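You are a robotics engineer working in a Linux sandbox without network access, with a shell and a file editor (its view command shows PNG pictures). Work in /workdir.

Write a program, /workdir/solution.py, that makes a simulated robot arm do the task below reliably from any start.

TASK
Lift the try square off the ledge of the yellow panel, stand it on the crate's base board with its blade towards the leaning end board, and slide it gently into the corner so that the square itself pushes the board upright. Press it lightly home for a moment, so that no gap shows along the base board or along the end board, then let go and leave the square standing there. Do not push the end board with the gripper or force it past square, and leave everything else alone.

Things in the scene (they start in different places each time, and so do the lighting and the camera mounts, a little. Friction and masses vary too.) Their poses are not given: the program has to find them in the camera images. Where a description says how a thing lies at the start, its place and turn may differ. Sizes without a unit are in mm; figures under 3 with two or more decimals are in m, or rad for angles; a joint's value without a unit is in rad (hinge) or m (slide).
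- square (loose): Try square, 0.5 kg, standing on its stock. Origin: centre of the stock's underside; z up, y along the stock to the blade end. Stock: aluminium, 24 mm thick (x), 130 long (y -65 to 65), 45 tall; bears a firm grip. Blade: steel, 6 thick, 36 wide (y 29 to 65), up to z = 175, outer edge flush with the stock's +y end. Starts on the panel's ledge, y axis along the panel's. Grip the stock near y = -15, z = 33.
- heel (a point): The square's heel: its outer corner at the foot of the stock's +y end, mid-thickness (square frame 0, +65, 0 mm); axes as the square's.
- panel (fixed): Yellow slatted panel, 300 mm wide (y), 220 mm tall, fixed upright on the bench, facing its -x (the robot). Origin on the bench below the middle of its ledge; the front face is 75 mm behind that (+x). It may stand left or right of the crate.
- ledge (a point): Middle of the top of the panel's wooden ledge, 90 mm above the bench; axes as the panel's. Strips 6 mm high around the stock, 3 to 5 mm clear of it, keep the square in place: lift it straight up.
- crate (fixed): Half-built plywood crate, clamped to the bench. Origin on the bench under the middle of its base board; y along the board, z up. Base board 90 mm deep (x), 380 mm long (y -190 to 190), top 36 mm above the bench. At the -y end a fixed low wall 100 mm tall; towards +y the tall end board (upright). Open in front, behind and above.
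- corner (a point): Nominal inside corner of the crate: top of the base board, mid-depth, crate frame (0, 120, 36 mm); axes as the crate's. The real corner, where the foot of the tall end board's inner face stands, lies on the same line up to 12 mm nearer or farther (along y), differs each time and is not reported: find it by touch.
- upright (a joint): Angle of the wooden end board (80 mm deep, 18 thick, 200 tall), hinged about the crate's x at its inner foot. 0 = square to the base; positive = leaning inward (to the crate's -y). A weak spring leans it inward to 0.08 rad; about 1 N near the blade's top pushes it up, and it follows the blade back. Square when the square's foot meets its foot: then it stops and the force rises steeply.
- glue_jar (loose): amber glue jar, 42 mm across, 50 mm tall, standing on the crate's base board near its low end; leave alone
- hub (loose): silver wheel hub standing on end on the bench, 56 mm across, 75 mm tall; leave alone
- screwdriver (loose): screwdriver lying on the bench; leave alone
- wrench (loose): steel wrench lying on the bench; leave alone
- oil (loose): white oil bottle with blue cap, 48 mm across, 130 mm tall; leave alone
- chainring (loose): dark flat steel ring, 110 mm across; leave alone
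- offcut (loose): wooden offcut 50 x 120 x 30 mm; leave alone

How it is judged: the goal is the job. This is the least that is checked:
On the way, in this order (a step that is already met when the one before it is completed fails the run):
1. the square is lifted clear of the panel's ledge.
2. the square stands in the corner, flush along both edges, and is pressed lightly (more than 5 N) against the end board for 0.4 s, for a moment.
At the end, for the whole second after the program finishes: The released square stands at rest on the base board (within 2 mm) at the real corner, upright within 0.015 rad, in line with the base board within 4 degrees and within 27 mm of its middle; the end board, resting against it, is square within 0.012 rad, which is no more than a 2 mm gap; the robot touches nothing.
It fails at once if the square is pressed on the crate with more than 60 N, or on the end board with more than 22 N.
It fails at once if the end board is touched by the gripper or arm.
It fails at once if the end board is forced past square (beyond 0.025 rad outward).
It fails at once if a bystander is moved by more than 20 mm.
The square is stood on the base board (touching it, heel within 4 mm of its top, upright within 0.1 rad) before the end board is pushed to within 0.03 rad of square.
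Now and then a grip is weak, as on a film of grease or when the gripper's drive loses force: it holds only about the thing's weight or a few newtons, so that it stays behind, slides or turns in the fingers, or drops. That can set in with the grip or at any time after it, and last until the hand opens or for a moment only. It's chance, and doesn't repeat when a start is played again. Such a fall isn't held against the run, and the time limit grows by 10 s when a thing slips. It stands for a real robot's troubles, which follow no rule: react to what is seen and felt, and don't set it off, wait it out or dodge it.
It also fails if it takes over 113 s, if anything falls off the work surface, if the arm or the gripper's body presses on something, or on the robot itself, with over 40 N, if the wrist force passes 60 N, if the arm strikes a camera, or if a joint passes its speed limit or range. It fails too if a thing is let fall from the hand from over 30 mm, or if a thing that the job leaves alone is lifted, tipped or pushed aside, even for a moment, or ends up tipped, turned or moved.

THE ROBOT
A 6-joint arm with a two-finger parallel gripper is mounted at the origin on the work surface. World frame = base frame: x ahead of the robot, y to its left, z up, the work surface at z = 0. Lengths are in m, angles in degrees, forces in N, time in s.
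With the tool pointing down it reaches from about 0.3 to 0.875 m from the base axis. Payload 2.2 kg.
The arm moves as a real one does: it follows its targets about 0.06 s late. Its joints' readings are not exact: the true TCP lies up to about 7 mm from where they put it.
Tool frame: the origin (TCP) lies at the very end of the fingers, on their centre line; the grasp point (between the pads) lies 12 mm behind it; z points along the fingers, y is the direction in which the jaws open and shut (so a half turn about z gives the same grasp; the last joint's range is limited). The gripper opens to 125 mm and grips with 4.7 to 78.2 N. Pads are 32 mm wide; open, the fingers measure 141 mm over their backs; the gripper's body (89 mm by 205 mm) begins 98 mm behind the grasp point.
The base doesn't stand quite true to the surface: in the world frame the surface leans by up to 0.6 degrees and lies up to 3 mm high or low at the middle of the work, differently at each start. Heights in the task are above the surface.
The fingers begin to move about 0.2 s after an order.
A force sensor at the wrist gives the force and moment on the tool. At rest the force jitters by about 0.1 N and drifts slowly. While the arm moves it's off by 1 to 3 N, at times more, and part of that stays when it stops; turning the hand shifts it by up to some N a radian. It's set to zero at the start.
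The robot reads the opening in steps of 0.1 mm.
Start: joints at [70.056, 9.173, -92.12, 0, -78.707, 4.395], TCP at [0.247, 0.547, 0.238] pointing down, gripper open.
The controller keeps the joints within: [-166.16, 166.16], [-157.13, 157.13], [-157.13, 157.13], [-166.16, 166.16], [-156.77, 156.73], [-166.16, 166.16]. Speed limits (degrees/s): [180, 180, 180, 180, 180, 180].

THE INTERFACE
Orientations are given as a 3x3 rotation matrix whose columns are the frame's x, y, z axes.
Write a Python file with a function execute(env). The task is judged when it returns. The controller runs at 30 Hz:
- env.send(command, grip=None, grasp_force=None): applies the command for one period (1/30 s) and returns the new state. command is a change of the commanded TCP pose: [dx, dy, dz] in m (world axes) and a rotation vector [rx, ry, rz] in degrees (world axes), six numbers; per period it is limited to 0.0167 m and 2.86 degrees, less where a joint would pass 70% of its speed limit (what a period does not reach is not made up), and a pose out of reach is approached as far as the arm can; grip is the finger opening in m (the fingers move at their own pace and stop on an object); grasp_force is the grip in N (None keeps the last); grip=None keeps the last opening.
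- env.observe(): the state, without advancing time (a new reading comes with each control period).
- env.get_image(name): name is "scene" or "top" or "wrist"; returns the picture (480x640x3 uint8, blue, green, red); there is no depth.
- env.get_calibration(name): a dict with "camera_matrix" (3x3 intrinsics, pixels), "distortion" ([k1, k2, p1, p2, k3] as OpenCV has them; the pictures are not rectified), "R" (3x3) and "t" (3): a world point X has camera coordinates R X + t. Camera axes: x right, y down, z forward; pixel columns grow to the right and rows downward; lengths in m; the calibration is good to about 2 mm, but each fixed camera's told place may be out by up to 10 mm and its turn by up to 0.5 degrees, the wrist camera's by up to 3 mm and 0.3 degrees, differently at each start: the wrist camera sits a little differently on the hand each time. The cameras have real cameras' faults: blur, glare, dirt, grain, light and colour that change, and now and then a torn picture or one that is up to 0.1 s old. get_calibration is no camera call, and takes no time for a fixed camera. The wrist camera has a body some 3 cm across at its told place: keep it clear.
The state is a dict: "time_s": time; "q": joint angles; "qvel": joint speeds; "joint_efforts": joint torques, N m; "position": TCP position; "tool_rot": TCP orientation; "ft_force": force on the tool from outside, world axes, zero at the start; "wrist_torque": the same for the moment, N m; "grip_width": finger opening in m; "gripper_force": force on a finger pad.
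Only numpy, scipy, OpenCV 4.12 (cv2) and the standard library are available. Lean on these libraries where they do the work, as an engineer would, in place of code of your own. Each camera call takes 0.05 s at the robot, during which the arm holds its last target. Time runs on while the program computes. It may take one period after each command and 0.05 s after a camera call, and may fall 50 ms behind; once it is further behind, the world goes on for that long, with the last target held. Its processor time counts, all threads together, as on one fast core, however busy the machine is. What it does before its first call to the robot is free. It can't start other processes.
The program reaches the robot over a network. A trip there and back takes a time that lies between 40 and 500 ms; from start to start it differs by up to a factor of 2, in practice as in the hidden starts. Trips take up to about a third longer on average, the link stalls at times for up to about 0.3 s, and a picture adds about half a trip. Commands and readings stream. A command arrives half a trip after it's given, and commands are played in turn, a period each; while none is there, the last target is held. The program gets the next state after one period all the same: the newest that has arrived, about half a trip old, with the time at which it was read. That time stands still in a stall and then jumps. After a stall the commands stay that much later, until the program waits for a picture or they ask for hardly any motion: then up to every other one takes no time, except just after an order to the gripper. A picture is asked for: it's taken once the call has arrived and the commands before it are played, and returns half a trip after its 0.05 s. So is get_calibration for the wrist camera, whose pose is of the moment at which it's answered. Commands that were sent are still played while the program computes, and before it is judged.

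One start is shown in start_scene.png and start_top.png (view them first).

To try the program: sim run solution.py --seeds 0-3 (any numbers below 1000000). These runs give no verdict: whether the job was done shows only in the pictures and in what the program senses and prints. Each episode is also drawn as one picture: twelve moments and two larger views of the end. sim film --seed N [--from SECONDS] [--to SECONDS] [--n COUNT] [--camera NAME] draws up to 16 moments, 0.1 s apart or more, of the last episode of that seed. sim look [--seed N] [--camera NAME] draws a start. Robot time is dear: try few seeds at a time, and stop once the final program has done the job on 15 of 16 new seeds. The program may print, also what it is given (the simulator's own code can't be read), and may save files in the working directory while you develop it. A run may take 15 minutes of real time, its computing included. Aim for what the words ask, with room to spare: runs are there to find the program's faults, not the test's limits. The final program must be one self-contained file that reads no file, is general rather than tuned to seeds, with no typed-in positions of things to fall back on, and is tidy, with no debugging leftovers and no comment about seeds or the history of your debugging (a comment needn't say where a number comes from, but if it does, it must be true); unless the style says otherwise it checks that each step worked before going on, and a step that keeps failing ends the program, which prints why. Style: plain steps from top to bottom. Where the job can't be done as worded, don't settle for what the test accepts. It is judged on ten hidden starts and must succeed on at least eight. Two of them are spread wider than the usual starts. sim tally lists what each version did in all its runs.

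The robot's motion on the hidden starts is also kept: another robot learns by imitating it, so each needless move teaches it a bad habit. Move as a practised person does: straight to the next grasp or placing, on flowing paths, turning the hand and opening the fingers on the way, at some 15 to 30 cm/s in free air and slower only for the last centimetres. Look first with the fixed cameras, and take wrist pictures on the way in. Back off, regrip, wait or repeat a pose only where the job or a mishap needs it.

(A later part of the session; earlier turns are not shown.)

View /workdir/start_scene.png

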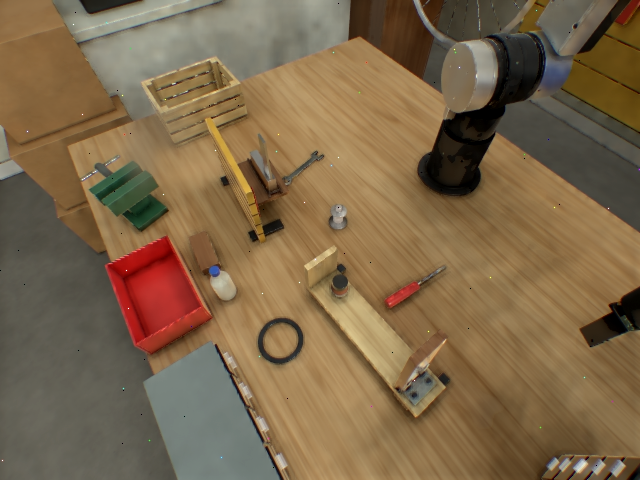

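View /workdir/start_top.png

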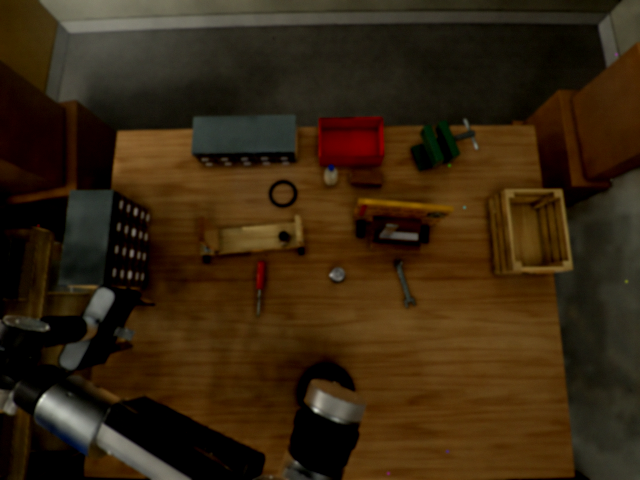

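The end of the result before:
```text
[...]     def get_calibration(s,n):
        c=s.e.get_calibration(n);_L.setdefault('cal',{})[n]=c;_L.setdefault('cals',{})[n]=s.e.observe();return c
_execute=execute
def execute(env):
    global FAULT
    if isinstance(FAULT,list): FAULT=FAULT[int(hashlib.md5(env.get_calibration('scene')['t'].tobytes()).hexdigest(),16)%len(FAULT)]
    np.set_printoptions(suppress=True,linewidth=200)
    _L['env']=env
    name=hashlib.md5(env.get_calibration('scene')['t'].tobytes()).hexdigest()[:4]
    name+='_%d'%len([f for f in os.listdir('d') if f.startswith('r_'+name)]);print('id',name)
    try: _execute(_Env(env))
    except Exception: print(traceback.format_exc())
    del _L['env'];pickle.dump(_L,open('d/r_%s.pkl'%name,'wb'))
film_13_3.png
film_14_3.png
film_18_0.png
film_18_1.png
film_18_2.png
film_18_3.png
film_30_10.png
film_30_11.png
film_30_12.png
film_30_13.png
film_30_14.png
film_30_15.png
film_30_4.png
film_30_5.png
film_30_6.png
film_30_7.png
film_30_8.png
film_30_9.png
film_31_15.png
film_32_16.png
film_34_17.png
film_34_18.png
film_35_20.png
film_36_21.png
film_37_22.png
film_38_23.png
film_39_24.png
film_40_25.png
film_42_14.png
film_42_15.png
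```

```bash
cd /workdir; sed -n 328,608p src.py
```

View /workdir/pics/p.png

View /workdir/pics/z.png

```text
        x = x + step
    hit = (np.abs(J @ step - offset) < 1.3) & (strength > 0.3)
    found, shown = (np.bincount(owner[ok], np.minimum(2 * length[ok], 40) * h, len(seen)) for h in (hit, 1))
    return x * spread, found / np.maximum(shown, 60)


def fit_panel(view, guess, spread):
    """The panel, the square on its ledge, and how well each matched."""
    def place(x):
        panel = guess.moved(x[:3], x[3:6])
        return [(PANEL, panel), (SQUARE, panel * Pose((x[6], x[7], LEDGE_TOP), turn(x[8] * EZ)))]
    x, match = fit(view, place, spread)
    (_, panel), (_, square) = place(x)
    return panel, square, match


def fit_corner(view, guess, offset, spread):
    """The real corner, about offset along the base board from the nominal one, and its match."""
    def place(x):
        crate = guess.moved(x[:3], x[3:6]) * CORNER.inverse()
        return [(END, crate), (BASE, crate.shifted(y=x[6] - offset))]
    x, match = fit(view, place, [*spread, 0.008])
    return guess.moved(x[:3], x[3:6]), match[0]


def fit_square(view, guess, spread):
    """The square and how well it matched."""
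    x, match = fit(view, lambda x: [(SQUARE, guess * Pose(x[:3], turn(x[3:])))], spread)
    return guess * Pose(x[:3], turn(x[3:])), match[0]


# ------------------------------------------------------------------ what a wrist picture shows (or None)

def see_ledge(view, guess):
    """The panel and the square on it."""
    shifts = grid(span(0.028, 0.002), span(0.028, 0.002), [-0.012, -0.004, 0.004])
    rough = search(view, view.edge_maps(5), LOADED_PANEL, yawed(guess, span(0.05, 0.025)), shifts)
    panel, square, match = fit_panel(view, rough, [0.01, 0.01, 0.01, 0.008, 0.008, 0.05, 0.003, 0.003, 0.02])
    note('ledge', view, [(PANEL, panel), (SQUARE, square)], panel=panel, rel=panel.inverse() * square, q=match)
    return (panel, square) if match.min() > 0.45 else None


def see_corner(view, guess):
    """The corner."""
    shifts = grid(span(0.016, 0.001), span(0.016, 0.001), [0]) @ guess.R.T
    end = search(view, view.edge_maps(3), END, [guess * CORNER.inverse()], shifts)
    corner, match = fit_corner(view, end * CORNER, 0.0, [0.003, 0.003, 0.003, 0.002, 0.002, 0.01])
    note('corner', view, [(END, corner * CORNER.inverse())], d=guess.inverse() * corner, q=match)
    return corner if match > 0.4 else None


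def see_hold(view, hand, hold):
    """How the square sits between the fingers, where it may have slid or turned."""
    maps = view.edge_maps(5)
    near = ([pitched(hold, a) for a in span(0.03, 0.015)],
            grid(span(0.004, 0.0004), span(0.003, 0.001), span(0.003, 0.0015)))
    far = ([pitched(hold, a - hold.pitch) for a in np.r_[-2.3:-0.5:0.04, -0.5:0.15:0.02]],
           grid(span(0.0032, 0.0008), span(0.018, 0.002), span(0.016, 0.002) - 0.004))
    best, best_match = None, 0.62
    for holds, shifts in (near, far):
        rough = search(view, maps, SQUARE, [hand * h for h in holds], shifts @ hand.R.T)
        square, match = fit_square(view, rough, [0.003, 0.004, 0.004, 0.02, 0.005, 0.005])
        note('inhand', view, [(SQUARE, square)], hold=hand.inverse() * square, q=match)
        if match > best_match:
            best, best_match = hand.inverse() * square, match
        if match > 0.78:
            break
    return best


def see_square(view, guess):
    """The square, close to where it is expected."""
    shifts = grid(span(0.012, 0.001), span(0.03, 0.001), span(0.004, 0.004))
    rough = search(view, view.edge_maps(3), SQUARE, yawed(guess, span(0.09, 0.03)), shifts @ turn(guess.yaw * EZ).T)
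    square, match = fit_square(view, rough, [0.003, 0.003, 0.004, 0.005, 0.005, 0.02])
    note('square', view, [(SQUARE, square)], d=guess.inverse() * square, q=match)
    return square if match > 0.68 else None


def see_fallen(view, bench, below):
    """The square around a point of the bench: standing, on its edge, or propped up a little from either."""
    warmth = cv2.GaussianBlur(view.colour[..., 1] / 2 + view.colour[..., 2] / 1.5, (0, 0), 1.5)
    wood = np.median(warmth[view.usable])
    metal = (warmth < wood - max(0.4 * wood, 0.06)) & view.usable
    near_metal = cv2.dilate(np.uint8(metal), np.ones((9, 9), np.uint8))
    coarse, fine = view.edge_maps(7) * near_metal, view.edge_maps(3) * near_metal
    rests = [(pitch, z, 0.0) for pitch in (0, -np.pi / 2) for z in (0, CORNER.p[2], LEDGE_TOP)]
    rests += [(pitch + prop, 0, 0.08) for pitch in (0, -np.pi / 2) for prop in (-0.25, 0.25)]
    wide = grid(span(0.13, 0.005), span(0.2, 0.005), [0])
    close = grid(span(0.009, 0.0015), span(0.009, 0.0015), span(0.004, 0.004))
    best, best_match = None, 0.68
    for pitch, z, play in rests:
        rest = below * Pose((0, 0, z), turn(pitch * EX))
        rest = rest.moved((rest.p[2] - rest.apply(points_in(SQUARE_BOXES, 1.0))[:, 2].min()) * EZ)
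        rough = search(view, coarse, ROUGH_SQUARE, yawed(rest, span(1.2, 0.08)), wide)
        poses = [pose * Pose((0, 0, 0), turn(a * EX))
                 for pose in yawed(rough, span(0.06, 0.02)) for a in span(play, 0.08)]
        square, match = fit_square(view, search(view, fine, SQUARE, poses, close),
                                   [0.004, 0.004, 0.004, 0.005 + play, 0.005, 0.02])
        if not play and bench.support(square.shifted(0, 0.04, 0.02).p) != z:
            continue
        u, v = np.clip(view.project(square.apply(points_in(SQUARE_BOXES, 0.02))), 0, (639, 479)).astype(int).T
        match *= min(1.0, near_metal[v, u].mean() / 0.75) * (0.85 if play else 1)
        note('fallen', view, [(SQUARE, square)], rest=[pitch, z], sq=square, q=match)
        if match > best_match:
            best, best_match = square, match
    return best


# ------------------------------------------------------------------ the bench

class Bench:
    """Where the panel and the crate's corner are, first from the fixed cameras."""

    def __init__(self, env):
        shifts, turns = grid(span(0.016, 0.002), span(0.016, 0.002), [0]), span(0.04, 0.02)
        spread = [0.005, 0.005, 0.001, 0.001, 0.001, 0.03]
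        self.doubt = 0.012              # how far the corner may be out, along the base board
        for _ in range(TRIES):
            views = [View(env.get_image(name), env.get_calibration(name)) for name in ("scene", "top")]
            views = [(view, view.edge_maps(3)) for view in views]
            rough_panel, panel_lead = search_bench(views, LOADED_PANEL)
            rough_crate, crate_lead = search_bench(views, CRATE)
            for self.view, maps in views:
                panel = search(self.view, maps, LOADED_PANEL, yawed(rough_panel, turns), shifts)
                self.panel, _, (panel_match, _) = fit_panel(self.view, panel, spread + [0.002, 0.002, 0.001])
                crate = search(self.view, maps, BASE, yawed(rough_crate, turns), shifts)
                end = search(self.view, maps, END, [crate], np.outer(span(0.014, 0.001), crate.R[:, 1]))
                self.corner, corner_match = fit_corner(self.view, end * CORNER, (crate.inverse() * end).p[1], spread)
                note('survey', panel=self.panel, corner=self.corner, q=[panel_lead, crate_lead, panel_match, corner_match])
                if min(panel_lead, crate_lead) > 1.15 and min(panel_match, corner_match) > 0.4:
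                    return
        raise Failed("the fixed cameras do not show the panel and the crate")

    def correct(self, panel):
        """Take over a closer sight of the panel; the fixed camera is out about as much at the crate."""
        height = (panel * self.panel.inverse() * self.corner).p[2]
        corner = Pose(self.corner.p + panel.p - self.panel.p, turn((self.corner.yaw - self.panel.yaw) * EZ) @ panel.R)
        self.panel, self.corner = panel, corner.at_height(height)

    def under(self, point):
        """The bench below a point, with the crate's axes."""
        return Pose((*point[:2], self.corner.p[2] - CORNER.p[2]), self.corner.R)

    def stand(self, gap, height=0.0):
        """The square upright and in line with the corner, its heel a gap short of it."""
        return self.corner.shifted(0, -HEEL - gap, height)

    def support(self, point):
        """The height of what lies under a point."""
        if np.all(np.abs(self.panel.inverse().apply(point)[:2] - (0.018, 0)) < (0.057, 0.085)):
            return LEDGE_TOP
        if np.all(np.abs((CORNER * self.corner.inverse()).apply(point)[:2]) < (0.045, 0.19)):
            return CORNER.p[2]
        return 0

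    def on_ledge(self, square):
        place = self.panel.inverse() * square
        return np.linalg.norm(place.p - LEDGE_TOP * EZ) < 0.015 and abs(place.pitch) < 0.1

    def in_crate(self, square):
        """Whether the square stands on the base board, ready to be slid home."""
        heel = self.corner.inverse() * square.shifted(y=HEEL)
        return np.all(np.abs([*heel.p, heel.yaw, heel.pitch]) < (0.018, 0.09, 0.015, 0.035, 0.05))

    def room_for(self, hand):
        """Whether the arm can bring the open hand to this pose, along its fingers, and touch no fixture."""
        for x, y, _ in (hand.shifted(z=WRIST).p, hand.shifted(z=WRIST + 0.15).p):
            if not 0.3 < np.hypot(x, y) < 0.87 or abs(np.arctan2(y, x) - hand.yaw - np.pi / 2) > 2.6:
                return False
        crate = self.corner * CORNER.inverse()
        fixtures = (self.panel, PANEL_BOXES, 0.003), (crate, BASE_BOXES + END_BOXES + [JAR_BOX], 0.008)
        points = np.vstack([hand.shifted(z=z).apply(HAND_POINTS) for z in (0, 0.05, 0.1, 0.15)])
        return not any(np.all(np.abs((pose.inverse().apply(points) - centre) @ R) < half + margin, 1).any()
                       for pose, boxes, margin in fixtures for centre, half, R in boxes)

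    def free_spot(self):
        """The nearest patch of bare bench, on the robot's side of the crate, that takes the square on its edge."""
        step = 0.005
        xs, ys = step * np.arange(130), span(0.7, step)
        points = grid(xs, ys, [0])
        pixels = np.float32(self.view.project(points)).reshape(len(xs), len(ys), 2)
        colour = cv2.remap(cv2.GaussianBlur(self.view.colour, (0, 0), 1.0), pixels, None, cv2.INTER_LINEAR,
                           borderValue=(9, 9, 9))
        odd = np.linalg.norm((colour - np.median(colour, (0, 1)))[..., 1:], axis=2) > 0.3
        odd |= np.linalg.norm(colour - ndimage.median_filter(colour, (15, 15, 1)), axis=2) > 0.25
        bare = ~ndimage.maximum_filter(odd, (round(0.11 / step), round(0.25 / step)), mode="constant", cval=1)
        self.odd, self.bare = odd, bare  # DEV
        points = points.reshape(*bare.shape, 3)[::3, ::3][bare[::3, ::3]]
        points = points[(points[:, 0] > 0.19) & (np.linalg.norm(points, axis=1) > 0.39)
                        & (points[:, 0] < min(self.panel.p[0], self.corner.p[0]) - 0.12)]
        for point in sorted(points, key=lambda p: np.linalg.norm(p - self.corner.p)):
            rest = self.under(point).moved(0, -self.corner.yaw * EZ).shifted(y=-0.088) * ON_EDGE
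            hand = rest * pitched(HOLD, -0.8).inverse()
            if all(self.room_for(hand.moved(y * EY)) for y in (-0.02, 0.04)):
                return rest
        raise Failed("there is no free spot to put the square down")


# ------------------------------------------------------------------ the arm

class Arm:
    """Commands the hand's pose and keeps the readings."""

    def __init__(self, env):
        self.env = env
        self.lens = env.get_calibration("wrist")
        self.states = [env.observe()]
        self.target = self.hand
        self.mount = self.hand.inverse() * Pose(self.lens["t"], self.lens["R"]).inverse()
        self.tare()

    @property
    def hand(self):
        return Pose(self.states[-1]["position"], self.states[-1]["tool_rot"] @ TOOL_TO_HAND)

    def recent(self, key, n=3):
        return np.median([state[key] for state in self.states[-n:]], axis=0)

    def tare(self, n=1):
        self.zero_force, self.zero_moment = self.recent("ft_force", n), self.recent("wrist_torque", n)

    def force(self, n=3):
        return self.recent("ft_force", n) - self.zero_force

    def tipping(self, n=4):
        """The moment about the jaws' axis, less what shaking the hand sideways makes of it."""
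        across, ahead, _ = self.target.R.T
        return (self.recent("wrist_torque", n) - self.zero_moment) @ across - 0.13 * self.force(n) @ ahead

    def holding(self):
        return abs(self.recent("grip_width") - 0.024) < 0.004

    def last_held(self):
        """Where the hand last felt the square."""
        return next((s["position"] for s in self.states[::-1] if s["gripper_force"] > 1 and s["grip_width"] > 0.02),
                    self.hand.p)

    def send(self, pose, **gripper):
        """Command a pose for one period; tells whether a new reading has come."""
        rotvec = Rotation.from_matrix(pose.R @ self.target.R.T).as_rotvec(degrees=True)
        state = self.env.send(np.r_[pose.p - self.target.p, rotvec], **gripper)
        self.target = pose
        fresh = state["time_s"] > self.states[-1]["time_s"]
        if fresh:
            self.states.append(state)
        return fresh

    def wait(self, seconds, until=None, **gripper):
        for _ in range(round(seconds / DT)):
            self.send(self.target, **gripper)
            if until and until():
                return True
        return False

    def move(self, legs, blend=0.5, until=None, **gripper):
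        """Flow through (pose, speed) legs with rounded corners; True if until() cut the move short."""
        start = self.target
        knots, times = [np.r_[start.p, 0, 0, 0]], [0.0]
        for pose, speed in legs:
            knots.append(np.r_[pose.p, Rotation.from_matrix(pose.R @ start.R.T).as_rotvec()])
            d = knots[-1] - knots[-2]
            times.append(times[-1] + max(np.linalg.norm(d[:3]) / speed, np.linalg.norm(d[3:]) / 0.9, DT))
        window = np.hanning(round(blend / DT) + 2)[1:-1]
        t = DT * np.arange(2 - len(window), np.ceil(times[-1] / DT) + len(window))
        path = np.stack([np.convolve(np.interp(t, times, k), window / window.sum(), "valid")
                         for k in np.transpose(knots)], 1)
        for point, step in zip(path, np.diff(path, axis=0, prepend=knots[:1])):
            self.send(Pose(point[:3], turn(point[3:]) @ start.R), **gripper)
            if until and until():
                for share in (0.75, 0.5, 0.25):
                    self.send(self.target.moved(share * step[:3], share * step[3:]))
                return True
        return False

    def look(self, free=True):
        """A wrist picture with the hand masked out. At rest in free air, the hand is on its target."""
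        self.wait(0.15 * free)
        image = self.env.get_image("wrist")
        self.states.append(self.env.observe())
        if free:
```

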